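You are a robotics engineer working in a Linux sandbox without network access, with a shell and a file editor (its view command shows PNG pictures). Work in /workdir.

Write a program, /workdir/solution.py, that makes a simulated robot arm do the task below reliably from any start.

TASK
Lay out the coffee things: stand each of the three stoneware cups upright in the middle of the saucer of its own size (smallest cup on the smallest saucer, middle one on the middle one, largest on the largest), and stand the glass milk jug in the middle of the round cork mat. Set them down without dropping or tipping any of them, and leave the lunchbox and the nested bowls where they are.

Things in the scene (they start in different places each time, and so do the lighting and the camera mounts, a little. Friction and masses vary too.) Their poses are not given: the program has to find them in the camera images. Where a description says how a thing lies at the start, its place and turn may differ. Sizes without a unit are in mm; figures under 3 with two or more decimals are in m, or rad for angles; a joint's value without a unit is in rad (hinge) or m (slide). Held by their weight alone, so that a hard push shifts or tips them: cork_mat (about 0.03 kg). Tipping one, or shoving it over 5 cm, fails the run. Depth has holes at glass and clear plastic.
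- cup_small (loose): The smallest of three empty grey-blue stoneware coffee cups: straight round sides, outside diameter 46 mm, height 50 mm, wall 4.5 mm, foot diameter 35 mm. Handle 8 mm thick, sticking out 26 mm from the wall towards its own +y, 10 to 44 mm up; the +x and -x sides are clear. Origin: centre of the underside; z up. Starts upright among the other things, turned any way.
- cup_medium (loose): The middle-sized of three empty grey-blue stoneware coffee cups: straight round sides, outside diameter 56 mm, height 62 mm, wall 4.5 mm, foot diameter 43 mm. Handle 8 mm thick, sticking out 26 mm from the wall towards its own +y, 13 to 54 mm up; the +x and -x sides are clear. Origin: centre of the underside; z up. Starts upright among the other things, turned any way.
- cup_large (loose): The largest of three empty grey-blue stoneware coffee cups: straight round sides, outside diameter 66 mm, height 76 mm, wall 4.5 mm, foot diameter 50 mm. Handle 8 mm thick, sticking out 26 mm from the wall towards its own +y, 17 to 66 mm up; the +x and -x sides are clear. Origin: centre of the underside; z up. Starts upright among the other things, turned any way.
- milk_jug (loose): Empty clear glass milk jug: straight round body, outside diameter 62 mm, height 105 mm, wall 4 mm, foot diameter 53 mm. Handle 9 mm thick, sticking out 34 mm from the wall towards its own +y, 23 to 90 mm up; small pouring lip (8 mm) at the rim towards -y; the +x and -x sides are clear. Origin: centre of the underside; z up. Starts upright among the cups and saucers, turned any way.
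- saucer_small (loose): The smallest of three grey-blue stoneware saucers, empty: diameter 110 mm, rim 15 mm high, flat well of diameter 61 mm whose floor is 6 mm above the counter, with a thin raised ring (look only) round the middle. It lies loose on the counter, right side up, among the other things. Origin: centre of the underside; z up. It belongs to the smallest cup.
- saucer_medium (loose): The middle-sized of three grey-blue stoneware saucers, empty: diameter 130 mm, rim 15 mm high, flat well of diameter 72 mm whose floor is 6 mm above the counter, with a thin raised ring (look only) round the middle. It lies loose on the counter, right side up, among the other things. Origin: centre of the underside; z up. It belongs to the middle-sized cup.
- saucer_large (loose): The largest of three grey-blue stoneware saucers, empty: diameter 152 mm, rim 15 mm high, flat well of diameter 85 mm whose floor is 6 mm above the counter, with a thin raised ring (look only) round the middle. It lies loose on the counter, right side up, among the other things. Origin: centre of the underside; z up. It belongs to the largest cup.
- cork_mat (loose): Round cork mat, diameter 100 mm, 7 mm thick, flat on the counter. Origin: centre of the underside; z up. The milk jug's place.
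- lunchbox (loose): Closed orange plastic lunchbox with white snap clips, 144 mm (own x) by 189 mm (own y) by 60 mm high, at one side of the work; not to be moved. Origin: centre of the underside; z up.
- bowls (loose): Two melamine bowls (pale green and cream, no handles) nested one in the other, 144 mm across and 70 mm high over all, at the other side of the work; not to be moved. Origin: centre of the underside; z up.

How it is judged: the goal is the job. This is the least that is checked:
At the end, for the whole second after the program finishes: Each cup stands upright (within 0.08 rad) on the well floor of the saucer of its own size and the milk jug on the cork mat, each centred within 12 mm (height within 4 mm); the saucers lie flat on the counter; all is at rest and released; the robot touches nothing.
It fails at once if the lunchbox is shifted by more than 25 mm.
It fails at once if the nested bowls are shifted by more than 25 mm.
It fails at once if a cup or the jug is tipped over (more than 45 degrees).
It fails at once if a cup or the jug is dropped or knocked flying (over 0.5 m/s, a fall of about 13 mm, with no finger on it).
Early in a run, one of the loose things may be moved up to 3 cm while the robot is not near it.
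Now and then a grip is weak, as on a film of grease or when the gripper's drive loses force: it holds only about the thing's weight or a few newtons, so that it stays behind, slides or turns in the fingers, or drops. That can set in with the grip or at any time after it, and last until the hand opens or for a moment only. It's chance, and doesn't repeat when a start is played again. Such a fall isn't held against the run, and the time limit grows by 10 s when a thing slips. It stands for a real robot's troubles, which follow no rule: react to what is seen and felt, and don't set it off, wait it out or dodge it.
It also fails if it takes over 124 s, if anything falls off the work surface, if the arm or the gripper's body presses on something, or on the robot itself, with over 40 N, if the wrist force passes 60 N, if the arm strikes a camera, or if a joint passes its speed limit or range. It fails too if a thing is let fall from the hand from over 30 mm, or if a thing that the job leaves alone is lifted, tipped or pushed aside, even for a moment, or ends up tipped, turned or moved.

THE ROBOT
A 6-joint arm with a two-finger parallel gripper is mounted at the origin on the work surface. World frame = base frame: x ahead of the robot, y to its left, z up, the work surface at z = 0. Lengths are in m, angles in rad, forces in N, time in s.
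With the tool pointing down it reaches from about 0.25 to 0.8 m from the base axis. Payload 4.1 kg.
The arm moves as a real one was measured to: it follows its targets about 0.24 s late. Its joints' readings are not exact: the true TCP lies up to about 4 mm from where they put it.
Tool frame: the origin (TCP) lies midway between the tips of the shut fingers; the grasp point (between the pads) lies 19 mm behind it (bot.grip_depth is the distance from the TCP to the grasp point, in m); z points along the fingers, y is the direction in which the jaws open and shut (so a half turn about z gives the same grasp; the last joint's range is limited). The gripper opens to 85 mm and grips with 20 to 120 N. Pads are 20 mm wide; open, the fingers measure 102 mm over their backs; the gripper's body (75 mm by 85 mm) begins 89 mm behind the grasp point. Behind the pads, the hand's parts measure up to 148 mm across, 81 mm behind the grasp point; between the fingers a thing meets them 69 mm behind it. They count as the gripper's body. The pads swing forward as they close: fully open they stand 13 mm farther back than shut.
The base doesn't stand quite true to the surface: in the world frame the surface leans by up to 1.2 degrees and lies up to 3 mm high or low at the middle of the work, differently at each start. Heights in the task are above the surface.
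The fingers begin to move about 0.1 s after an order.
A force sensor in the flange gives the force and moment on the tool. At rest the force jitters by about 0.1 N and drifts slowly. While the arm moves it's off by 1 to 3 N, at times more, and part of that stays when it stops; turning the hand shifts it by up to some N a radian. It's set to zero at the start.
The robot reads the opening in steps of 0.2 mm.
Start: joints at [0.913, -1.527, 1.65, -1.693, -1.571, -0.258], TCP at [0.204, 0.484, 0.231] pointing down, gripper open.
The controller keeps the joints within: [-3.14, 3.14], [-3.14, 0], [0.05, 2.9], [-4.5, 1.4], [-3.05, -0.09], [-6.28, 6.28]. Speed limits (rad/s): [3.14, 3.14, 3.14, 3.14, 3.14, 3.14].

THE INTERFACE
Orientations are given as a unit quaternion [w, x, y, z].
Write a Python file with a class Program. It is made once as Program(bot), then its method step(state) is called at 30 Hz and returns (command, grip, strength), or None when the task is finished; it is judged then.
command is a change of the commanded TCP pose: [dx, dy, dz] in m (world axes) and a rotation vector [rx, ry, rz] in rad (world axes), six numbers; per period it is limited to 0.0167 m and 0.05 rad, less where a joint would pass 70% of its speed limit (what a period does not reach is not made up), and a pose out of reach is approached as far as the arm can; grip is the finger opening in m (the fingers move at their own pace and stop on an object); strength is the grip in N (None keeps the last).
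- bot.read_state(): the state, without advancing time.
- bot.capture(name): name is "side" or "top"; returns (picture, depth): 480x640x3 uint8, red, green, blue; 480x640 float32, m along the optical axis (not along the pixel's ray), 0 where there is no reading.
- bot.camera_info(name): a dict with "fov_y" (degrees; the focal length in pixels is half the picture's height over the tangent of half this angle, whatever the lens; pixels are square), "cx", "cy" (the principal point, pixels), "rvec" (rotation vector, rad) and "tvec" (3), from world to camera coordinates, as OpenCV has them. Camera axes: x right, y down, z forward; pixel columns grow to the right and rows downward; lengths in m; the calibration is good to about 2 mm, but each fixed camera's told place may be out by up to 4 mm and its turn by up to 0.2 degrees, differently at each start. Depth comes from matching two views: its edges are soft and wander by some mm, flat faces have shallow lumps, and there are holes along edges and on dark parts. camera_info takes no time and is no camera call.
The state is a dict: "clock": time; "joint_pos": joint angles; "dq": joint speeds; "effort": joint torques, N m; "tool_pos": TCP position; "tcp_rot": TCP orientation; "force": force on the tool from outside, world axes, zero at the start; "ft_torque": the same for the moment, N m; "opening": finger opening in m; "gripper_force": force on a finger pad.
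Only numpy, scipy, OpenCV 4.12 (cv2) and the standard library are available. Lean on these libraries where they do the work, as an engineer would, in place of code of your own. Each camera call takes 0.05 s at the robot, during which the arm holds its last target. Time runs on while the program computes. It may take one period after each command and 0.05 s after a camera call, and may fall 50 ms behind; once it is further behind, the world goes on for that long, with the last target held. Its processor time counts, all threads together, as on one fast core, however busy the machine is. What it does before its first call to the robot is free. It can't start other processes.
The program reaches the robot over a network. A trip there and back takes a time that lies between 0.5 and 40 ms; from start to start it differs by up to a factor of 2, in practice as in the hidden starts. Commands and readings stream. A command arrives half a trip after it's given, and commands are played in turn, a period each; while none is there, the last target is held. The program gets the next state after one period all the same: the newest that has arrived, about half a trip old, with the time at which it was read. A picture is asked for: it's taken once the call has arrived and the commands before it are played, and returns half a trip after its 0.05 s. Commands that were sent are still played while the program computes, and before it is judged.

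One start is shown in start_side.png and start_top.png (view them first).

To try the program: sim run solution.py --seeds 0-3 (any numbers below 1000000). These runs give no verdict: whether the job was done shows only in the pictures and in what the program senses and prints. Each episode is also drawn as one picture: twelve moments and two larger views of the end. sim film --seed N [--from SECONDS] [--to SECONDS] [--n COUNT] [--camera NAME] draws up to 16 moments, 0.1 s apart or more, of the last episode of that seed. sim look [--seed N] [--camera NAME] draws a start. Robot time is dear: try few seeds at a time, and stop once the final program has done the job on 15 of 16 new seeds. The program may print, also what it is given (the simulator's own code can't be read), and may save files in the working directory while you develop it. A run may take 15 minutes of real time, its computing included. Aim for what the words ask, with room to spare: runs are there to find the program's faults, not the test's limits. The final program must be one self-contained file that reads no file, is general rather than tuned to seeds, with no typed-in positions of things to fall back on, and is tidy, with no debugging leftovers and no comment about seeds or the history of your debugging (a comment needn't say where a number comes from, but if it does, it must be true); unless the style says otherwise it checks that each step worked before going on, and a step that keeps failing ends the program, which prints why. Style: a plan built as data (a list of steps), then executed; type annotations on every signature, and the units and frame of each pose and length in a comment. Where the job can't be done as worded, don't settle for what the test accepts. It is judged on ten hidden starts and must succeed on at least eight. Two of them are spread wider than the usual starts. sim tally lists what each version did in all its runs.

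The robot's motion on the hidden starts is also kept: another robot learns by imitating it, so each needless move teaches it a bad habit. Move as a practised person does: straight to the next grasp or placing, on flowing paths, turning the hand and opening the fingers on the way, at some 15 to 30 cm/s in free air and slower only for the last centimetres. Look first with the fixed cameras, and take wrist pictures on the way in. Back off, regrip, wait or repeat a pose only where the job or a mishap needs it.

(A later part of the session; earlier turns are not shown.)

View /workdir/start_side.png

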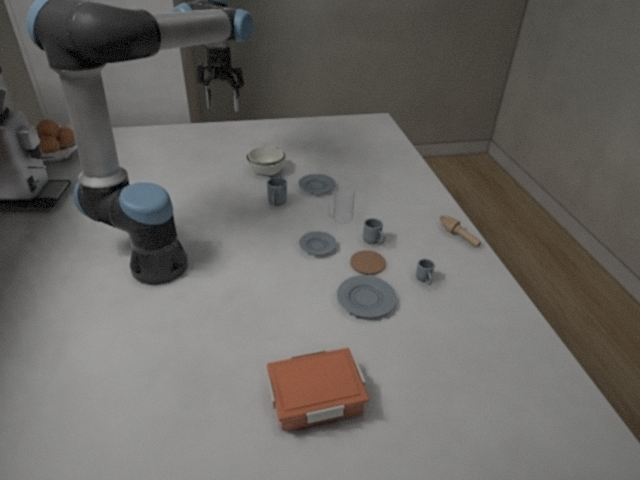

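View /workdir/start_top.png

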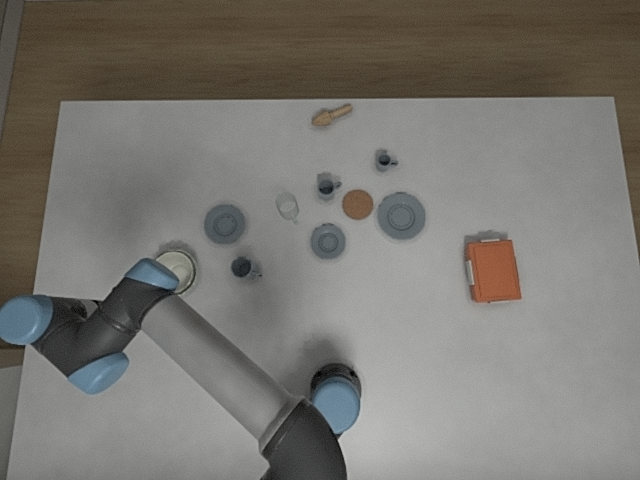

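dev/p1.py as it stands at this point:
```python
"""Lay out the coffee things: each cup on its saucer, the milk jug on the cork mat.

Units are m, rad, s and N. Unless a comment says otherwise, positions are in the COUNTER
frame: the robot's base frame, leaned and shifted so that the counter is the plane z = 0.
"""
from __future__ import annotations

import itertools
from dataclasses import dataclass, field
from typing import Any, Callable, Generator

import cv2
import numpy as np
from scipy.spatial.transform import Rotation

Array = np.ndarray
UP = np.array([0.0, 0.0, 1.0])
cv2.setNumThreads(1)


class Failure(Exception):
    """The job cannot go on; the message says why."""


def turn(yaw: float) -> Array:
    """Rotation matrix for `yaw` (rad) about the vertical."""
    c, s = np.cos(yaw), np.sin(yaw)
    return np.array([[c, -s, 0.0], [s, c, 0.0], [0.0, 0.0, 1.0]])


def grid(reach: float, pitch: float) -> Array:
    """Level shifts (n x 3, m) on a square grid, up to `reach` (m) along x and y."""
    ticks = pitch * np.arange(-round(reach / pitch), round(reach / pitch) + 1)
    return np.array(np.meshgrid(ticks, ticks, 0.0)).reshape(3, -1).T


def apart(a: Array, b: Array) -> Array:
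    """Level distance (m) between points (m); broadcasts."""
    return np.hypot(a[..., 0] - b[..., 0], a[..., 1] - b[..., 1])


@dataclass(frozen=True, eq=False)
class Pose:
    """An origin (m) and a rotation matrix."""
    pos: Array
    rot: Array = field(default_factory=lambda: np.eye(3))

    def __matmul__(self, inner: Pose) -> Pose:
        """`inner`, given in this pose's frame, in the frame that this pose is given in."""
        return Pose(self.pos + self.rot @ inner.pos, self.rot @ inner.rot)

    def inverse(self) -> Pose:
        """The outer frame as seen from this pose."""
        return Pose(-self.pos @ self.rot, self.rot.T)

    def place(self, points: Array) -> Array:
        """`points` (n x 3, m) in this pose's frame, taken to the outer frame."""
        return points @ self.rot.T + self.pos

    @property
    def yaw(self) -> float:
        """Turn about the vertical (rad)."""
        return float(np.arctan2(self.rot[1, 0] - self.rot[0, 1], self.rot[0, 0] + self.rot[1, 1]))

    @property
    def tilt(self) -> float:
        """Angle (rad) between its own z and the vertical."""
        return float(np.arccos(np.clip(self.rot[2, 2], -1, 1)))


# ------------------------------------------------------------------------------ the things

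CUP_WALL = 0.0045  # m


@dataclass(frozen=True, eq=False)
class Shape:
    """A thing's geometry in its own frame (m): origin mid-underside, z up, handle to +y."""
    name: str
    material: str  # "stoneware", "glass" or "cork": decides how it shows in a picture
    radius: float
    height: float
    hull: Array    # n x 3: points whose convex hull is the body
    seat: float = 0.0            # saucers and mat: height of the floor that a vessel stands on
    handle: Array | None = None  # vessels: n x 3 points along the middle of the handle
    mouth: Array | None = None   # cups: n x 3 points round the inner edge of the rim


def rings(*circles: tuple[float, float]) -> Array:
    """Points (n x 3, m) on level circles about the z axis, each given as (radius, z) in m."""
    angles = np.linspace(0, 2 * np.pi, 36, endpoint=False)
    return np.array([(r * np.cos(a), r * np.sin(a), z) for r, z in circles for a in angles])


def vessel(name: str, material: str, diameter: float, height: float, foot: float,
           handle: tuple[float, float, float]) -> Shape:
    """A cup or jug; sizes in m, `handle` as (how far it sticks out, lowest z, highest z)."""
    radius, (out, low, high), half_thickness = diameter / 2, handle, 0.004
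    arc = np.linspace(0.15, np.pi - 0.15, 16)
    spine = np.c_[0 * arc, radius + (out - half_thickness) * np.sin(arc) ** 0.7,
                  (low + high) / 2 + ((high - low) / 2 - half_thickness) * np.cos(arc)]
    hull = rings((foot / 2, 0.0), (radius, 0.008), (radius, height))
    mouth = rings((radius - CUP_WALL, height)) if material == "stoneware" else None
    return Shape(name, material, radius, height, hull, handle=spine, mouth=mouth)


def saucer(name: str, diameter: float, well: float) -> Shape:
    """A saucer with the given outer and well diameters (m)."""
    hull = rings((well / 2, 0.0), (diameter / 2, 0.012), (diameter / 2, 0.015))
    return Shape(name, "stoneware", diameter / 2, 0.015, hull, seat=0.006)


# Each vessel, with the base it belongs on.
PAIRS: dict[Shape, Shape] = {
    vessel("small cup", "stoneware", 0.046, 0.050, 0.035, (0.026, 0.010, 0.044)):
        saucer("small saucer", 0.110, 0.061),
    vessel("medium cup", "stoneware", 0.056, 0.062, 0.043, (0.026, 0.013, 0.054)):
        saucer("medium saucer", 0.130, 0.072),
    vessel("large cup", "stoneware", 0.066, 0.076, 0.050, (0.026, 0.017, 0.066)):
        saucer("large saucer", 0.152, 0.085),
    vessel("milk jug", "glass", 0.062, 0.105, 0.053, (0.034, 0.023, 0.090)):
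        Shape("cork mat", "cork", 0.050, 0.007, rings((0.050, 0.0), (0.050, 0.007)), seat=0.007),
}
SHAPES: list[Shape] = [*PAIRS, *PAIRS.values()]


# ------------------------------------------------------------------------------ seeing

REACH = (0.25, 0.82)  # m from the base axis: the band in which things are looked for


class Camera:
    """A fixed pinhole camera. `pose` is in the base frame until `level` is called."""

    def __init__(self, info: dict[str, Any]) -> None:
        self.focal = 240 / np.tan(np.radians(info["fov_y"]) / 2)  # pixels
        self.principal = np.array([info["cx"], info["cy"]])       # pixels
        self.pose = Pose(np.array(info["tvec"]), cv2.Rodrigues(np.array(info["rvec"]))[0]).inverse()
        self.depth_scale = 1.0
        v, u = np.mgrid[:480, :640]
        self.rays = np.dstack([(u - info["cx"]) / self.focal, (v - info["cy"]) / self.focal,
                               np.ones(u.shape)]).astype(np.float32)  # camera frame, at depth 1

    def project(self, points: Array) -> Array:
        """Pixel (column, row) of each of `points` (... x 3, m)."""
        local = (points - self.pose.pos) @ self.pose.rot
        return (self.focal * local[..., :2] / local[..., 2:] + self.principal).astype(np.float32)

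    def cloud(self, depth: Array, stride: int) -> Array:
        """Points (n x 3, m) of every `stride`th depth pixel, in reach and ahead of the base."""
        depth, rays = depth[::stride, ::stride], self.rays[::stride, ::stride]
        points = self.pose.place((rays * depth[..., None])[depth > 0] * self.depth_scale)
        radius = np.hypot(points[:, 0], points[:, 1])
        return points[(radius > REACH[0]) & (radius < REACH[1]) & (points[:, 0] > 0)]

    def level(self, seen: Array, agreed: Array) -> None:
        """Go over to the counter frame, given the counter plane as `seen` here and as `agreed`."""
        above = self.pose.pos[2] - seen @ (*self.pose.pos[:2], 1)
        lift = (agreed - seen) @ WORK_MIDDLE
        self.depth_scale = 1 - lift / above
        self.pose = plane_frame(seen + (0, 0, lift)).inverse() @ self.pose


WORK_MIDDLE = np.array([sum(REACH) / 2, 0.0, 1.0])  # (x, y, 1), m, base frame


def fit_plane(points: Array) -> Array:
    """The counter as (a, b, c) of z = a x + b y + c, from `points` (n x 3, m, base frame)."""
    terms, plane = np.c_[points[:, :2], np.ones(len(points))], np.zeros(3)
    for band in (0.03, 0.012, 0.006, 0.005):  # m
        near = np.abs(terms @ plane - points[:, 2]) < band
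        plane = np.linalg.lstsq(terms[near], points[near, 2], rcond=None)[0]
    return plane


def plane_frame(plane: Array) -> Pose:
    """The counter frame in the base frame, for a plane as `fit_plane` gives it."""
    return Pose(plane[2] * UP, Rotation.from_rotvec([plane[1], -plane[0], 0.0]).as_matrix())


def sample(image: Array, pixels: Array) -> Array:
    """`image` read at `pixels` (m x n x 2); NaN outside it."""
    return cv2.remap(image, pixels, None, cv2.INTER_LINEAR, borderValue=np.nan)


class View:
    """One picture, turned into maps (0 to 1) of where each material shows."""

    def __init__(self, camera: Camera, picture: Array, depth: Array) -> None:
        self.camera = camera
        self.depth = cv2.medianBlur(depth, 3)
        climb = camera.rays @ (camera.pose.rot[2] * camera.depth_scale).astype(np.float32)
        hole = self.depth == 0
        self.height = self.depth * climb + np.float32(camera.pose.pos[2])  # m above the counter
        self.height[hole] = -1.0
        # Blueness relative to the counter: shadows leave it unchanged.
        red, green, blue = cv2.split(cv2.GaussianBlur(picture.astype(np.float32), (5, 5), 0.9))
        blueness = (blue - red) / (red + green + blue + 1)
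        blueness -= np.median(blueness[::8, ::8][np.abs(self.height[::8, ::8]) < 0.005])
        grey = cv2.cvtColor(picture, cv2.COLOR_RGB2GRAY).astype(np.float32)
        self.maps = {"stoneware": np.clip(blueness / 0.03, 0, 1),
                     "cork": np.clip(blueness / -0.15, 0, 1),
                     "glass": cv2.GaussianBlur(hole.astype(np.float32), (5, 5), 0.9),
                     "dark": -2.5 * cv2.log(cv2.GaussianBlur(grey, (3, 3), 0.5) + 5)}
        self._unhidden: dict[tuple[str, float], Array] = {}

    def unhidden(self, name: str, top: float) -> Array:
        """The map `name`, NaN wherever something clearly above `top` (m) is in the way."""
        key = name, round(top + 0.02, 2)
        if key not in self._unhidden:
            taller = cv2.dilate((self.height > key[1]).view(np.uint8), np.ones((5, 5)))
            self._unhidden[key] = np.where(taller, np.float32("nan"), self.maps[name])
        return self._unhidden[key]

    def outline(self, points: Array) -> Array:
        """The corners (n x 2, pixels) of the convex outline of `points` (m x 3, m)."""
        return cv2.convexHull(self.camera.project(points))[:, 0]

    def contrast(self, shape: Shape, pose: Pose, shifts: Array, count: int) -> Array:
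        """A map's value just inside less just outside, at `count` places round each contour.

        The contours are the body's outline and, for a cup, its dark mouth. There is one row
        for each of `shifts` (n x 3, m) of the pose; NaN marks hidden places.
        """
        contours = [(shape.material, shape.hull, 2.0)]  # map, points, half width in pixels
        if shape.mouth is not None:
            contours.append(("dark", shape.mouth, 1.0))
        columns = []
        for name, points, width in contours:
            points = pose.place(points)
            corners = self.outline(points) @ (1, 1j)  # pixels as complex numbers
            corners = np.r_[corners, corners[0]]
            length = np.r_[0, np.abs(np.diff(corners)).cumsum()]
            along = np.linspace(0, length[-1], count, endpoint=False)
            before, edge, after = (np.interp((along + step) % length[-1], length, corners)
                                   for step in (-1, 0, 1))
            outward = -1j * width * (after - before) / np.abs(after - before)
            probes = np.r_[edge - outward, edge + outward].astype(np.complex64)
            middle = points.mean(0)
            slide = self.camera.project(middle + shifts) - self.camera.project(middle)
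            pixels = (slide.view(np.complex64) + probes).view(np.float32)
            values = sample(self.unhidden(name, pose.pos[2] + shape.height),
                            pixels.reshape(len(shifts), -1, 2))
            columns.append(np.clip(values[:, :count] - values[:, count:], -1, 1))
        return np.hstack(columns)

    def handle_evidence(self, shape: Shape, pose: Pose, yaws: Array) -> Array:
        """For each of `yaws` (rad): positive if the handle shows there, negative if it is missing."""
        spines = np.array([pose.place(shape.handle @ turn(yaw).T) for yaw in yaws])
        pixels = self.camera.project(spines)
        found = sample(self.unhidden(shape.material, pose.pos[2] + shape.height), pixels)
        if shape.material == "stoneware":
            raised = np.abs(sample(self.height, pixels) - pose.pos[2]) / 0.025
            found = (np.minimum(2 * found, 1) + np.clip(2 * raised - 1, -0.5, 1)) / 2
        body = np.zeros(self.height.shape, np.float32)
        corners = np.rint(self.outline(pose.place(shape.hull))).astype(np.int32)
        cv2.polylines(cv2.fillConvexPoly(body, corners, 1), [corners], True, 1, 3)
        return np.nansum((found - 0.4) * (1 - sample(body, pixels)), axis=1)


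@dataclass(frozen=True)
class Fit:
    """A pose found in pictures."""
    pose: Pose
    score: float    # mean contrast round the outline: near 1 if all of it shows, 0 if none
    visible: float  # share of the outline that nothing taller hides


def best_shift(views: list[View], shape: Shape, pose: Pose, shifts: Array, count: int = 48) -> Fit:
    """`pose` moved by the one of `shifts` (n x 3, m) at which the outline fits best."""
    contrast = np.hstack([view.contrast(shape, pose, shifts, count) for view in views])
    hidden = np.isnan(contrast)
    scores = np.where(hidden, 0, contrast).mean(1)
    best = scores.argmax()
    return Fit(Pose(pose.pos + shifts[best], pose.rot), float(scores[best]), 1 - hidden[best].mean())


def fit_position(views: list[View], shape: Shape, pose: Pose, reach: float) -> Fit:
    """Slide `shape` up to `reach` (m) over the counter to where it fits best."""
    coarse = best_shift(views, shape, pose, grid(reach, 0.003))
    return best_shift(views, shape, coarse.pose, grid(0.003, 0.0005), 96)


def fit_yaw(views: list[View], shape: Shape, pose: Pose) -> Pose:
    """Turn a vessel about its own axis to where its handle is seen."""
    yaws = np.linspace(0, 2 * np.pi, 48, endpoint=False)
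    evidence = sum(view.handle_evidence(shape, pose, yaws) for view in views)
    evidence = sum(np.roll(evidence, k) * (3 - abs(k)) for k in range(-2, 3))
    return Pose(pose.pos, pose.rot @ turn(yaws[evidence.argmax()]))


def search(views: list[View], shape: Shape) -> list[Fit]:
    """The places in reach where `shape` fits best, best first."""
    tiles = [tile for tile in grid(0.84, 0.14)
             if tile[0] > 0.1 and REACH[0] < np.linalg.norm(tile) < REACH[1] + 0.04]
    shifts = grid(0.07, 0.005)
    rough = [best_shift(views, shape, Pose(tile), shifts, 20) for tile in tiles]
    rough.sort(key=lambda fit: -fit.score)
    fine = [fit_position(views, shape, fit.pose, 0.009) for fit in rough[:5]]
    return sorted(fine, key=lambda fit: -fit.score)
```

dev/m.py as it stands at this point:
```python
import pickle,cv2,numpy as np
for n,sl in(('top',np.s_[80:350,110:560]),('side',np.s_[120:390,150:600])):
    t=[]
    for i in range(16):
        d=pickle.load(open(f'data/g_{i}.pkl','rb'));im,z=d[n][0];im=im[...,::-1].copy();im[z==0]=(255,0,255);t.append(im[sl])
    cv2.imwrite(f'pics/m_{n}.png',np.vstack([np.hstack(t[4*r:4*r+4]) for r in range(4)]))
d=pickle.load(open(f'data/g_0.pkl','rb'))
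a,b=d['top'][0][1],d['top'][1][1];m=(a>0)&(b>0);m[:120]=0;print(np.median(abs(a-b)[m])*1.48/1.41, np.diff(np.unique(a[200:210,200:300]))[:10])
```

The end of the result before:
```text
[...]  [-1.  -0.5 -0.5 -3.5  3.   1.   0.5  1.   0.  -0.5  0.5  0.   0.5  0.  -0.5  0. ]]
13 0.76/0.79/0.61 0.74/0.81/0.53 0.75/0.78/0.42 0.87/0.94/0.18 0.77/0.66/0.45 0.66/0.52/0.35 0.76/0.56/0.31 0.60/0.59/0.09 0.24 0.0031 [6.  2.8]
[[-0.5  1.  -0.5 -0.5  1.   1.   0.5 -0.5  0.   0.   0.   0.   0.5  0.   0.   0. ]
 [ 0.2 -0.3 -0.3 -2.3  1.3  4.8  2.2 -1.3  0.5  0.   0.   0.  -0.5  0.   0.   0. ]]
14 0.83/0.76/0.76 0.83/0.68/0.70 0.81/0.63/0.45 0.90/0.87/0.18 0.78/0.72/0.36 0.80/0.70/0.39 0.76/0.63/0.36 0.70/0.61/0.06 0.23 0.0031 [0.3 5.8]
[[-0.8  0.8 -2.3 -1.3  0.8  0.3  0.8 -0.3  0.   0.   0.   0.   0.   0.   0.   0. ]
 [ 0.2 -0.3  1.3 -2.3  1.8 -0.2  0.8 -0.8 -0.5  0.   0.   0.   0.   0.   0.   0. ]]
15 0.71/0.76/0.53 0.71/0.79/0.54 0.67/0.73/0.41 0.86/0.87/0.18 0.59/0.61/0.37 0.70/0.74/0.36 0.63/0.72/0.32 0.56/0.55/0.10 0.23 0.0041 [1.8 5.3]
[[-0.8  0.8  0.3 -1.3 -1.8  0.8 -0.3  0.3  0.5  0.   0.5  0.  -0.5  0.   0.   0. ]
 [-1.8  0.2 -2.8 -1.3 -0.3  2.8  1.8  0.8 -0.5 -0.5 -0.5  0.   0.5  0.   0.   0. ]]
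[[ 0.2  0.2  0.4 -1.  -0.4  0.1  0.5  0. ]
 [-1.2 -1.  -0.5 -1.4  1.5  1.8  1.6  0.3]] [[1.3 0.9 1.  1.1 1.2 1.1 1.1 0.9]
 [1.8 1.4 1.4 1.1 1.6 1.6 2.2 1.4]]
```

```bash
cd /workdir; python3 - <<'E'
s=open('dev/p1.py').read()
s=s.replace('''def saucer(name: str, diameter: float, well: float) -> Shape:
    """A saucer with the given outer and well diameters (m)."""
    hull = rings((well / 2, 0.0), (diameter / 2, 0.012), (diameter / 2, 0.015))''','''def saucer(name: str, diameter: float) -> Shape:
    """A saucer with the given diameter (m)."""
    hull = rings((diameter / 2, 0.012), (diameter / 2, 0.015))''')
for w in(', 0.061)',', 0.072)',', 0.085)'): s=s.replace(w,')')
s+='''

class Scene:
    """What is known of the counter: the poses of the things, and the clutter to keep clear of."""

    def __init__(self, bot: Any) -> None:
        self.bot = bot
        self.cameras = {name: Camera(bot.camera_info(name)) for name in ("top", "side")}
        shots = {name: bot.capture(name) for name in self.cameras}
        planes = {name: fit_plane(camera.cloud(shots[name][1], 4))
                  for name, camera in self.cameras.items()}
        plane = np.mean(list(planes.values()), axis=0)
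        plane[2] -= 0.7 * plane @ WORK_MIDDLE  # most of the height read is depth scale error
        self.frame = plane_frame(plane)        # the counter frame, in the base frame
        for name, camera in self.cameras.items():
            camera.level(planes[name], plane)
        views = [View(camera, *shots[name]) for name, camera in self.cameras.items()]
        self.align(*views)
        self.poses = self.identify(views)
        self.clutter: dict[tuple[int, int], float] = {}  # grid cell -> height (m)
        self.note_clutter(views[0], None)

    @staticmethod
    def align(top: View, side: View) -> None:
        """Shift both cameras so that they agree on where things are."""
        gaps = []
        for shape in SHAPES:
            above = search([top], shape)[0]
            gaps.append(above.pose.pos - fit_position([side], shape, above.pose, 0.021).pose.pos)
        gap = np.median(gaps, axis=0)
        trust = np.array([0.55, 0.8, 0.0])  # in the top camera; the side one looks along y
        top.camera.pose = Pose(-gap * (1 - trust)) @ top.camera.pose
        side.camera.pose = Pose(gap * trust) @ side.camera.pose

    @staticmethod
    def identify(views: list[View]) -> dict[Shape, Pose]:
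        """The best-fitting poses of all the things, no two in the same place."""
        found: dict[Shape, Pose] = {}
        for group in (list(PAIRS.values()), list(PAIRS)):
            options = [[fit for fit in search(views, shape) if fit.score > FOUND and all(
                apart(fit.pose.pos, pose.pos) > other.radius for other, pose in found.items())]
                for shape in group]
            layouts = [fits for fits in itertools.product(*options) if all(
                apart(a.pose.pos, b.pose.pos) > 0.04 for a, b in itertools.combinations(fits, 2))]
            if not layouts:
                raise Failure("cannot find all of: " + ", ".join(shape.name for shape in group))
            for shape, fit in zip(group, max(layouts, key=lambda fits: sum(f.score for f in fits))):
                found[shape] = fit_yaw(views, shape, fit.pose) if shape in PAIRS else fit.pose
        return found

    def look(self, name: str) -> View:
        """Take a picture with the camera `name`."""
        return View(self.cameras[name], *self.bot.capture(name))

    def track(self, views: list[View], shape: Shape) -> bool:
        """Follow a standing thing that may have been moved a little; True if it has been."""
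        known = self.poses[shape]
        fit = fit_position(views, shape, known, 0.036)
        unmoved = best_shift(views, shape, known, grid(0.002, 0.001), 96)
        moved = fit.score > max(FOUND * 0.7, unmoved.score + 0.06)
        if moved:
            self.poses[shape] = fit_yaw(views, shape, fit.pose) if shape in PAIRS else fit.pose
        return moved

    def note_clutter(self, top: View, hand: Array | None) -> None:
        """Add whatever else stands on the counter, leaving out the hand at `hand` (m)."""
        points = top.camera.cloud(top.depth * (top.maps["stoneware"] < 0.4), 2)
        points = points[(points[:, 2] > 0.022) & (points[:, 2] < 0.10)]
        for shape in PAIRS:
            points = points[apart(points, self.poses[shape].pos) > shape.radius + 0.035]
        if hand is not None:
            points = points[apart(points, hand) > 0.09]
        cells, index, counts = np.unique(np.rint(points[:, :2] / CELL).astype(int), axis=0,
                                         return_inverse=True, return_counts=True)
        for i in np.flatnonzero(counts >= 3):
            self.clutter[tuple(cells[i])] = points[index == i, 2].max()

    def obstacles(self, poses: dict[Shape, Pose]) -> Array:
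        """The clutter and the things at `poses`, as columns: rows of (x, y, top, radius) in m."""
        columns = [(i * CELL, j * CELL, top, 0.6 * CELL) for (i, j), top in self.clutter.items()]
        for shape, pose in poses.items():
            columns.append((*pose.pos[:2], pose.pos[2] + shape.height, shape.radius))
            if shape.handle is not None:
                x, y, z = pose.place(shape.handle).T
                columns.append((x.mean(), y.mean(), z.max() + 0.004, 0.013))
        return np.array(columns)

    def seat(self, shape: Shape) -> Array:
        """Where (m) the underside of the vessel `shape` belongs."""
        return self.poses[PAIRS[shape]].pos + PAIRS[shape].seat * UP

    def off_centre(self, shape: Shape) -> float:
        """Distance (m) of the vessel `shape` from the middle of its base."""
        return float(apart(self.poses[shape].pos, self.seat(shape)))


# ------------------------------------------------------------------------------ planning
# A hand pose is (x, y, z, yaw): the TCP (m, counter frame) with the fingers pointing down,
# and the turn (rad) of the tool's x axis about the vertical. The jaws shut along its y axis.

PERIOD = 1 / 30        # s
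CRUISE = 0.28          # m/s in free air
ACCELERATION = 0.9     # m/s^2, along and across the path
TURN_RATE = 1.3        # rad/s
OVER_RIM = 0.012       # m between the TCP and a rim as the open hand arrives or leaves
SIDE_ROOM = 0.018      # m wanted beside the hand and its load
ROOM_BELOW = 0.012     # m wanted under the hand
LOAD_ROOM = 0.024      # m wanted under a load


def tool_pose(hand: Array) -> Pose:
    """The tool frame for a hand pose."""
    return Pose(hand[:3], turn(hand[3]) @ np.diag([1.0, -1.0, -1.0]))


def grip_height(shape: Shape) -> float:
    """Height (m) of the TCP over a vessel's underside: the pads hold its upper half."""
    return 0.55 * shape.height - 0.007


def open_width(shape: Shape) -> float:
    """Finger opening (m) for going round a vessel."""
    return min(2 * shape.radius + 0.026, 0.085)


def hand_discs(opening: float) -> Array:
    """The hand's underside at `opening` (m) as discs: rows of (x, y, z, radius), m from the TCP.

    Each z is lowered by the room wanted under that part.
    """
    half = opening / 2
    finger = [(half + 0.002, 0.002, 0.010), (half + 0.005, 0.042, 0.016), (0.054, 0.070, 0.020)]
    discs = [(0.0, side * y, z, radius) for y, z, radius in finger for side in (-1, 1)]
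    return np.array(discs + [(0.0, 0.0, 0.085, 0.045)]) - (0, 0, ROOM_BELOW, 0)


def load_discs(shape: Shape, held: Pose) -> Array:
    """As `hand_discs`, for a vessel whose pose in the hand's upright frame is `held`."""
    handle = held.place(shape.handle)
    return np.array([(*held.pos, shape.radius),
                     (*handle.mean(0)[:2], handle[:, 2].min(), 0.013)]) - (0, 0, LOAD_ROOM, 0)


def crowding(hands: Array, discs: Array, columns: Array) -> Array:
    """How far (m) `discs` reach into the room round `columns`, for each of `hands` (... x 4)."""
    hands = hands[..., None, :].astype(np.float32)
    discs, columns = discs.astype(np.float32), columns.astype(np.float32)
    cos, sin = np.cos(hands[..., 3]), np.sin(hands[..., 3])
    dx = (hands[..., 0] + cos * discs[:, 0] - sin * discs[:, 1])[..., None] - columns[:, 0]
    dy = (hands[..., 1] + sin * discs[:, 0] + cos * discs[:, 1])[..., None] - columns[:, 1]
    beside = SIDE_ROOM + discs[:, 3:] + columns[:, 3] - np.sqrt(dx * dx + dy * dy)
    under = columns[:, 2] - (hands[..., 2] + discs[:, 2])[..., None]
    return np.minimum(beside, under).max(axis=(-2, -1), initial=0)


def choose_grasp(shape: Shape, pose: Pose, yaw: float, columns: Array) -> tuple[Array, float]:
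    """The hand pose for gripping a vessel's clear sides, coming from `yaw`, and its cost."""
    square = yaw + (pose.yaw - yaw) % np.pi - np.pi / 2
    skews = np.tile(np.linspace(-0.5, 0.5, 11), 3)
    yaws = square + skews + np.repeat([-np.pi, 0, np.pi], 11)
    hands = np.c_[np.tile(pose.pos + grip_height(shape) * UP, (len(yaws), 1)), yaws]
    costs = (50 * crowding(hands, hand_discs(open_width(shape)), columns) + 0.3 * skews ** 2
             + 0.08 * np.abs(yaws - yaw) + 10 * (np.abs(yaws) > WRIST_RANGE))
    return hands[costs.argmin()], float(costs.min())


def choose_set_down(shape: Shape, held: Pose, seat: Array, yaw: float,
                    columns: Array) -> tuple[Array, float]:
    """The hand pose that stands a held vessel on `seat` (m), coming from `yaw`, and its cost."""
    yaws = yaw + np.linspace(-1.5, 1.5, 21)
    hands = np.array([(*(seat - turn(y) @ held.pos), y) for y in yaws])
    discs = np.vstack([hand_discs(open_width(shape)), load_discs(shape, held) + (0, 0, LOAD_ROOM, 0)])
    costs = (50 * crowding(hands, discs, columns) + 0.1 * np.abs(yaws - yaw)
             + 10 * (np.abs(yaws) > WRIST_RANGE))
    return hands[costs.argmin()], float(costs.min())


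WRIST_RANGE = 5.0


def in_hand(hand: Array, pose: Pose) -> Pose:
    """`pose` in the hand's upright frame: origin at the TCP, turned by its yaw, z up."""
    return Pose(hand[:3], turn(hand[3])).inverse() @ pose


def without(poses: dict[Shape, Pose], *shapes: Shape) -> dict[Shape, Pose]:
    """`poses` less the entries of `shapes`."""
    return {shape: pose for shape, pose in poses.items() if shape not in shapes}


def best_order(scene: Scene, shapes: list[Shape], hand: Array,
               poses: dict[Shape, Pose]) -> tuple[float, list[Shape]]:
    """The cheapest order, in travel and crowding, for moving `shapes`, with its cost."""
    options = []
    for shape in shapes:
        columns = scene.obstacles(without(poses, shape, PAIRS[shape]))
        grasp, grasp_cost = choose_grasp(shape, poses[shape], hand[3], columns)
        held = in_hand(grasp, poses[shape])
        goal, goal_cost = choose_set_down(shape, held, scene.seat(shape), grasp[3], columns)
        after = {**poses, shape: Pose(goal[:3], turn(goal[3])) @ held}
        cost, rest = best_order(scene, [s for s in shapes if s is not shape], goal, after)
        options.append((cost + grasp_cost + goal_cost + apart(hand, grasp), [shape, *rest]))
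    return min(options, key=lambda option: option[0], default=(0.0, []))


def bezier(controls: Array, count: int) -> Array:
    """`count` points on each Bezier curve given by `controls` (... x k x 4)."""
    t, degree = np.linspace(0, 1, count)[:, None], controls.shape[-2] - 1
    k = np.arange(degree + 1)
    return (comb(degree, k) * t ** k * (1 - t) ** (degree - k)) @ controls


def plan_arc(start: Array, lead: Array, end: Array, discs: Array, columns: Array) -> Array:
    """Hand poses along a short, clear arc that leaves `start` along `lead` (m) and comes down on `end`."""
    span = end - start
    across = np.array([-span[1], span[0], 0, 0]) / max(apart(start, end), 0.15)
    rise = np.array([0, 0, 1.0, 0])
    options = []
    for lift, bow in itertools.product((0.015, 0.035, 0.06, 0.09, 0.125, 0.17),
                                       (0, -0.05, 0.05, -0.11, 0.11)):
        first, second = (start + share * span + bow * across for share in (0.2, 0.9))
        second[2:] = end[2] + lift, end[3]
        first[2] = max(second[2], 0.7 * start[2] + 0.3 * second[2])
        leaving = start + np.r_[lead, 0] + rise * 0.7 * (lift - 0.015) * (lead[2] > 0)
        options.append([start, leaving, first, second, end + rise * (0.7 * lift + 0.01), end])
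    options = np.array(options)
    arcs = bezier(options, 26)
    low, high = arcs.min((0, 1))[:2] - 0.18, arcs.max((0, 1))[:2] + 0.18
    near = columns[((columns[:, :2] > low) & (columns[:, :2] < high)).all(1)]
    length = np.linalg.norm(np.diff(arcs[..., :3], axis=1), axis=2).sum(1)
    crowded = crowding(arcs, discs, near)
    cost = length + 0.7 * arcs[..., 2].max(1) + 25 * crowded.max(1) + 6 * crowded.sum(1)
    return bezier(options[cost.argmin()], 120)


def line(start: Array, end: Array) -> Array:
    """Hand poses about 1 mm apart from `start` to `end`."""
    return np.linspace(start, end, 2 + int(np.linalg.norm((end - start)[:3]) / 0.001))


def raised(hand: Array, z: float) -> Array:
    """`hand`, at the height `z` (m) if it is lower than that."""
    return np.array([hand[0], hand[1], max(hand[2], z), hand[3]])


def schedule(path: Array, start_speed: float, end_speed: float) -> Array:
    """One hand pose per period along `path`, within the limits; the speeds are in m/s."""
    path = path[np.r_[True, np.linalg.norm(np.diff(path[:, :3], axis=0), axis=1) > 1e-6]]
    if len(path) < 3:
        return path[-1:]
    steps = np.diff(path, axis=0)
    lengths = np.linalg.norm(steps[:, :3], axis=1)
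    bends = np.linalg.norm(np.diff(steps[:, :3] / lengths[:, None], axis=0), axis=1) / lengths[1:]
    to_go = lengths[::-1].cumsum()[::-1][1:]
    limits = np.min([np.sqrt(1.5 * ACCELERATION / (bends + 1e-9)),
                     TURN_RATE * lengths[1:] / (np.abs(steps[1:, 3]) + 1e-9),
                     np.minimum(0.06 + 2.5 * to_go, CRUISE)], axis=0)
    speeds = np.r_[start_speed, limits, end_speed]
    for i, length in enumerate(lengths):
        speeds[i + 1] = min(speeds[i + 1], (speeds[i] ** 2 + 2 * ACCELERATION * length) ** 0.5)
    for i, length in reversed(list(enumerate(lengths))):
        speeds[i] = min(speeds[i], (speeds[i + 1] ** 2 + 2 * ACCELERATION * length) ** 0.5)
    times = np.r_[0, (2 * lengths / (speeds[:-1] + speeds[1:])).cumsum()]
    ticks = np.linspace(0, times[-1], 1 + int(np.ceil(times[-1] / PERIOD)))[1:]
    return np.column_stack([np.interp(ticks, times, column) for column in path.T])


# ------------------------------------------------------------------------------ doing

Routine = Generator[None, None, Any]  # yields once per control period

GRIP_FORCE = 30.0     # N
CREEP = 0.015         # m/s while feeling for the seat
TOUCH = 3.0           # N of upward force that mean the load has landed
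CENTRED = 0.008       # m: a vessel farther than this from the middle of its base is moved again
LOOK_AHEAD = 0.11     # m from a goal at which the hand's target is looked at again
MAX_TRIES = 4


class Mishap(Exception):
    """A step did not work; the job is planned afresh."""


@dataclass(frozen=True)
class Step:
    """One entry of the plan: `action` is "pick", "place" or "inspect"."""
    action: str
    shape: Shape | None = None


class Program:
    """Looks, builds a plan and carries it out, one control period per call of `step`."""

    def __init__(self, bot: Any) -> None:
        self.bot = bot
        self.state: dict[str, Any] = bot.read_state()
        self.commanded = self.tool_in_base(self.state)  # base frame
        self.target = np.zeros(4)                       # hand pose being commanded
        self.velocity = np.zeros(3)                     # m/s, of the target
        self.grip = 0.085                               # m
        self.held: Pose | None = None                   # the load, in the hand's upright frame
        self.clear_z = 0.0      # m: the TCP rises to this height before it moves sideways
        self.routine = self.run()

    def step(self, state: dict[str, Any]) -> tuple[Array, float, float] | None:
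        """Advance the job by one period and give the command that takes the arm to its target."""
        self.state = state
        try:
            next(self.routine)
        except StopIteration:
            return None
        except Failure as failure:
            print(f"Stopped: {failure}")
            return None
        wanted = self.scene.frame @ tool_pose(self.target)
        shift = wanted.pos - self.commanded.pos
        twist = Rotation.from_matrix(wanted.rot @ self.commanded.rot.T).as_rotvec()
        shift *= 0.016 / max(np.linalg.norm(shift), 0.016)
        twist *= 0.048 / max(np.linalg.norm(twist), 0.048)
        self.commanded = Pose(self.commanded.pos + shift,
                              Rotation.from_rotvec(twist).as_matrix() @ self.commanded.rot)
        return np.r_[shift, twist], self.grip, GRIP_FORCE

    @staticmethod
    def tool_in_base(state: dict[str, Any]) -> Pose:
        """The tool frame as `state` reports it, in the base frame."""
        return Pose(np.array(state["tool_pos"]),
                    Rotation.from_quat(state["tcp_rot"], scalar_first=True).as_matrix())

    def hand(self) -> Array:
        """The hand pose that the arm reports, its yaw unwrapped to lie near the target's."""
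        tool = self.scene.frame.inverse() @ self.tool_in_base(self.state)
        lag = np.arctan2(tool.rot[1, 0], tool.rot[0, 0]) - self.target[3]
        return np.r_[tool.pos, self.target[3] + (lag + np.pi) % (2 * np.pi) - np.pi]

    # -- the plan

    def make_plan(self) -> list[Step]:
        """The steps that remain to be done, as things now stand."""
        pending = [shape for shape in PAIRS if self.scene.off_centre(shape) > CENTRED]
        _, order = best_order(self.scene, pending, self.target, self.scene.poses)
        return [Step(action, shape) for shape in order for action in ("pick", "place")] + [Step("inspect")]

    def run(self) -> Routine:
        """Carry out the plan, making a new one after each mishap."""
        self.scene = Scene(self.bot)
        self.target = self.hand()
        actions = {"pick": self.pick, "place": self.place, "inspect": self.inspect}
        mishaps: Counter[Step] = Counter()
        plan = self.make_plan()
        while plan:
            step = plan.pop(0)
            try:
                yield from actions[step.action](step.shape)
            except Mishap as mishap:
                print(f"{self.state['clock']:.1f} s: {mishap}")
                mishaps[step] += 1
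                if mishaps[step] == MAX_TRIES:
                    raise Failure(f"{step.action} failed {MAX_TRIES} times: {mishap}") from None
                plan = self.make_plan()
        print("Done; off centre by " + ", ".join(
            f"{1000 * self.scene.off_centre(shape):.1f} mm ({shape.name})" for shape in PAIRS))

    # -- motion

    def follow(self, hands: Array, watch: Callable[[], bool] = lambda: False) -> Routine:
        """Command `hands`, one per period; True if `watch` calls a halt on the way."""
        for hand in hands:
            self.velocity, self.target = (hand - self.target)[:3] / PERIOD, hand
            yield
            if watch():
                return True
        return False

    def wait(self, done: Callable[[], bool], limit: float) -> Routine:
        """Hold still until `done`, for at most `limit` (s); True if it came about."""
        self.velocity, deadline = np.zeros(3), self.state["clock"] + limit
        while not done() and self.state["clock"] < deadline:
            yield
        return done()

    def route(self, goal: Array, gate_z: float, discs: Array, columns: Array, end_speed: float) -> Array:
        """Timed hand poses: straight up to `clear_z`, an arc to `gate_z` (m) over `goal`, straight down."""
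        speed = float(np.linalg.norm(self.velocity))
        start, gate = raised(self.target, self.clear_z), raised(goal, gate_z)
        if start[2] > self.target[2]:
            lead = 0.02 * UP
        else:
            lead = 0.1 * self.velocity
        arc = plan_arc(start, lead, gate, discs, columns)
        return schedule(np.vstack([line(self.target, start), arc, line(gate, goal)]), speed, end_speed)

    def look_round(self, shapes: list[Shape]) -> list[View]:
        """Look with both cameras and follow `shapes`."""
        views = [self.scene.look("top"), self.scene.look("side")]
        for shape in shapes:
            self.scene.track(views, shape)
        return views

    # -- the steps

    def pick(self, shape: Shape) -> Routine:
        """Reach round a vessel from above and grip it."""
        scene = self.scene

        def approach() -> Array:
            pose = scene.poses[shape]
            grasp, _ = choose_grasp(shape, pose, self.target[3], scene.obstacles(without(scene.poses, shape)))
            return self.route(grasp, pose.pos[2] + shape.height + OVER_RIM,
                              hand_discs(open_width(shape)), scene.obstacles(scene.poses), 0.0)

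        def open_on_the_way() -> bool:
            if self.hand()[2] > self.clear_z:
                self.grip, self.clear_z = open_width(shape), 0.0
            return False

        hands = approach()
        split = max(1, np.count_nonzero(np.linalg.norm(hands[:, :3] - hands[-1, :3], axis=1) > LOOK_AHEAD))
        yield from self.follow(hands[:split], open_on_the_way)
        hands = hands[split:]
        if scene.track([scene.look("side")], shape):
            hands = approach()
        yield from self.follow(hands, open_on_the_way)
        yield from self.wait(lambda: np.linalg.norm((self.hand() - self.target)[:3]) < 0.004, 1.0)
        self.grip = 0.0
        yield
        views = self.look_round(list(without(scene.poses, shape)))
        scene.note_clutter(views[0], self.hand())
        yield from self.wait(lambda: self.state["gripper_force"] > 0.6 * GRIP_FORCE, 1.5)
        if abs(self.state["opening"] - 2 * shape.radius) > 0.004:
            raise Failure(f"the grip on the {shape.name} is {1000 * self.state['opening']:.0f} mm wide")
        held = in_hand(self.target, scene.poses[shape])
        self.held = Pose(-grip_height(shape) * UP, held.rot)
        self.clear_z = scene.poses[shape].pos[2] + shape.height

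    def place(self, shape: Shape) -> Routine:
        """Carry the held vessel to its base, set it down and let go."""
        scene, base = self.scene, PAIRS[shape]

        def carry() -> Array:
            others = without(scene.poses, shape)
            goal, _ = choose_set_down(shape, self.held, scene.seat(shape), self.target[3],
                                      scene.obstacles(without(others, base)))
            discs = np.vstack([hand_discs(2 * shape.radius), load_discs(shape, self.held)])
            return self.route(goal + (0, 0, 0.004, 0), goal[2] + 0.009 + LOAD_ROOM, discs,
                              scene.obstacles(others), CREEP)

        def lost() -> bool:
            return self.state["opening"] < 2 * shape.radius - 0.006

        hands = carry()
        split = max(1, np.count_nonzero(np.linalg.norm(hands[:, :3] - hands[-1, :3], axis=1) > 0.06))
        if (yield from self.follow(hands[:split], lost)):
            raise Failure("lost")
        hands, self.clear_z = hands[split:], 0.0
        if scene.track([scene.look("side")], base):
            hands = carry()
        if (yield from self.follow(hands, lost)):
            raise Failure("lost")
        rest = self.state["force"][2]
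        creep = self.target - np.outer(np.arange(1, 32), (0, 0, CREEP * PERIOD, 0))
        yield from self.follow(creep, lambda: self.state["force"][2] - rest > TOUCH)
        self.target = np.r_[self.target[:2], self.hand()[2], self.target[3]]
        self.grip = open_width(shape)
        yield
        scene.poses[shape] = Pose(scene.seat(shape), turn(self.target[3]) @ self.held.rot)
        self.held, self.clear_z = None, scene.seat(shape)[2] + shape.height + OVER_RIM
        yield from self.wait(lambda: self.state["opening"] > 2 * shape.radius + 0.002, 1.0)
        self.look_round(SHAPES)
        yield from self.wait(lambda: self.state["opening"] > 2 * shape.radius + 0.012, 1.0)

    def inspect(self, _: None) -> Routine:
        """Draw the hand back and check the whole layout."""
        yield from self.follow(schedule(line(self.target, raised(self.target, self.clear_z + 0.08)), 0, 0))
        yield from self.wait(lambda: np.linalg.norm((self.hand() - self.target)[:3]) < 0.004, 1.0)
        self.look_round(SHAPES)
'''
s=s.replace("import itertools\n","import itertools\nfrom collections import Counter\n").replace("import Rotation\n","import Rotation\nfrom scipy.special import comb\n")
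s=s.replace("in which things are looked for\n","in which things are looked for\nFOUND = 0.3           # outline score above which a thing counts as seen\nCELL = 0.025          # m: side of a cell of the clutter map\n")
open('solution.py','w').write(s)
E
cat > dev/tail.py <<'E'

import pickle, time, hashlib
_P = Program
class _Bot:
    def __init__(s, bot, log): s.b, s.log = bot, log; s.grip_depth = bot.grip_depth
    def read_state(s): return s.b.read_state()
    def camera_info(s, n): return s.b.camera_info(n)
    def capture(s, n):
        a = s.b.read_state(); r = s.b.capture(n); p = s.p
        sc = getattr(p, 'scene', None)
        s.log['shots'].append(dict(name=n, shot=r, before=a, after=s.b.read_state(), target=p.target.copy(), vel=p.velocity.copy(),
            held=None if p.held is None else (p.held.pos, p.held.rot), phase=s.log.get('phase'),
            poses=None if sc is None else {k.name: (v.pos, v.rot) for k, v in sc.poses.items()}))
        return r
_track = Scene.track
def _t(self, views, shape, *a):
    old = self.poses[shape].pos; r = _track(self, views, shape, *a)
    if np.linalg.norm(self.poses[shape].pos - old) > 1e-6: print(f"  [{self.bot.read_state()['clock']:.1f}] moved {shape.name} {len(views)}v", ((self.poses[shape].pos - old) * 1e3).round(1))
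    return r
Scene.track = _t
class Program(_P):
    def __init__(s, bot):
        s.log = dict(shots=[], steps=[], info={n: bot.camera_info(n) for n in ('top', 'side')})
        b = _Bot(bot, s.log); b.p = s
        super().__init__(b)
    def pick(s, sh): s.log['phase'] = ('pick', sh.name); return super().pick(sh)
    def place(s, sh): s.log['phase'] = ('place', sh.name); return super().place(sh)
    def inspect(s, sh): s.log['phase'] = ('inspect', None); return super().inspect(sh)
    def step(s, st):
        t = time.process_time(); r = None
        try: r = super().step(st); return r
        finally:
            s.log['steps'].append(dict(st, target=s.target.copy(), hand=s.hand(), grip=s.grip, cpu=time.process_time() - t, phase=s.log.get('phase')))
            if r is None or st['clock'] - s.log.get('saved', 0) > 100:
                s.log['saved'] = st['clock']
                h = hashlib.md5(str(s.log['info']).encode()).hexdigest()[:6]
                pickle.dump(s.log, open(f'/workdir/data/r_{h}.pkl', 'wb')); print('log', h)
E
cat > dev/run.sh <<'E'
cd /workdir; cat solution.py dev/tail.py > dev/logged.py; sim run dev/logged.py --seeds $1
E
cat > dev/t2.py <<'E'
import sys,pickle,time;sys.path.insert(0,'.')
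from solution import *
class B:
    def __init__(s,d):s.d=d
    def camera_info(s,n):return s.d['info'][n]
    def capture(s,n):return s.d[n][0]
    def read_state(s):return s.d['state']
for i in range(16):
    d=pickle.load(open(f'data/g_{i}.pkl','rb'));t=time.time();p=Program(B(d));p.scene=sc=Scene(B(d));t1=time.time();p.target=p.hand()
    c,o=best_order(sc,list(PAIRS),p.target,sc.poses);t2=time.time()
    p.step(d['state'])
    print(i,round(t1-t,2),round(t2-t1,2),round(c,2),[s.name for s in o],len(sc.clutter),p.target.round(2),[round(float(np.hypot(*q.pos[:2])),2) for q in sc.poses.values()])
E
OMP_NUM_THREADS=1 python3 dev/t2.py && time bash dev/run.sh 0
```

```text
0 0.74 0.04 1.58 ['large cup', 'medium cup', 'small cup', 'milk jug'] 72 [0.2  0.49 0.22 1.17] [0.57, 0.68, 0.69, 0.45, 0.63, 0.46, 0.66, 0.44]
1 0.8 0.04 1.42 ['small cup', 'medium cup', 'large cup', 'milk jug'] 76 [0.2  0.48 0.23 1.17] [0.45, 0.5, 0.7, 0.7, 0.48, 0.59, 0.66, 0.49]
2 0.76 0.04 1.21 ['large cup', 'medium cup', 'small cup', 'milk jug'] 74 [0.21 0.49 0.23 1.17] [0.65, 0.45, 0.47, 0.67, 0.45, 0.61, 0.5, 0.62]
3 0.77 0.04 1.18 ['milk jug', 'small cup', 'large cup', 'medium cup'] 68 [0.21 0.48 0.24 1.17] [0.44, 0.47, 0.72, 0.7, 0.62, 0.57, 0.51, 0.45]
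4 0.71 0.04 1.08 ['small cup', 'large cup', 'medium cup', 'milk jug'] 92 [0.2  0.48 0.23 1.17] [0.57, 0.46, 0.43, 0.68, 0.62, 0.61, 0.42, 0.59]
5 0.75 0.04 1.1 ['large cup', 'small cup', 'milk jug', 'medium cup'] 75 [0.2  0.49 0.22 1.17] [0.71, 0.67, 0.5, 0.58, 0.5, 0.42, 0.68, 0.54]
6 0.77 0.04 1.58 ['small cup', 'milk jug', 'large cup', 'medium cup'] 76 [0.2  0.48 0.23 1.17] [0.66, 0.51, 0.43, 0.67, 0.68, 0.49, 0.43, 0.51]
7 0.78 0.04 1.35 ['milk jug', 'large cup', 'medium cup', 'small cup'] 59 [0.21 0.49 0.23 1.17] [0.53, 0.7, 0.5, 0.43, 0.6, 0.57, 0.65, 0.46]
8 0.75 0.04 1.13 ['milk jug', 'large cup', 'small cup', 'medium cup'] 73 [0.2  0.48 0.23 1.17] [0.47, 0.43, 0.72, 0.69, 0.62, 0.65, 0.54, 0.48]
9 0.69 0.04 1.06 ['large cup', 'medium cup', 'milk jug', 'small cup'] 64 [0.2  0.48 0.23 1.17] [0.62, 0.63, 0.51, 0.64, 0.65, 0.44, 0.42, 0.43]
10 0.7 0.04 1.17 ['medium cup', 'milk jug', 'large cup', 'small cup'] 63 [0.2  0.49 0.22 1.17] [0.43, 0.63, 0.48, 0.59, 0.71, 0.44, 0.45, 0.57]
11 0.72 0.03 1.34 ['small cup', 'milk jug', 'medium cup', 'large cup'] 56 [0.21 0.48 0.24 1.17] [0.67, 0.54, 0.67, 0.42, 0.51, 0.43, 0.55, 0.71]
12 0.77 0.04 1.69 ['milk jug', 'small cup', 'large cup', 'medium cup'] 63 [0.21 0.48 0.24 1.17] [0.64, 0.48, 0.68, 0.65, 0.5, 0.61, 0.49, 0.5]
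13 0.76 0.04 1.16 ['large cup', 'medium cup', 'small cup', 'milk jug'] 80 [0.2  0.48 0.22 1.17] [0.68, 0.46, 0.56, 0.61, 0.43, 0.56, 0.63, 0.45]
14 0.77 0.04 1.28 ['small cup', 'large cup', 'medium cup', 'milk jug'] 77 [0.21 0.48 0.24 1.17] [0.67, 0.42, 0.71, 0.47, 0.5, 0.59, 0.55, 0.63]
15 0.82 0.04 1.06 ['milk jug', 'medium cup', 'large cup', 'small cup'] 68 [0.21 0.49 0.23 1.17] [0.53, 0.66, 0.46, 0.66, 0.58, 0.71, 0.47, 0.52]
seed 0: ran (25.91 s, 1.07 s of it while the program computed)
  peaks (forces smoothed over 0.04 s; joint_speed as a share of its limit): {'wrist_N': 30.15, 'joint_speed': 0.35}
  printed:
      [4.1] moved medium cup 2v [ 8.5 13.   0. ]
    Done; off centre by 0.0 mm (small cup), 0.0 mm (medium cup), 0.0 mm (large cup), 0.0 mm (milk jug)
    log e833d7
seed 0 drawn, picture: /workdir/pics/film_17_0.png
1 run

real	0m48.053s
user	0m0.037s
sys	0m0.015s
```

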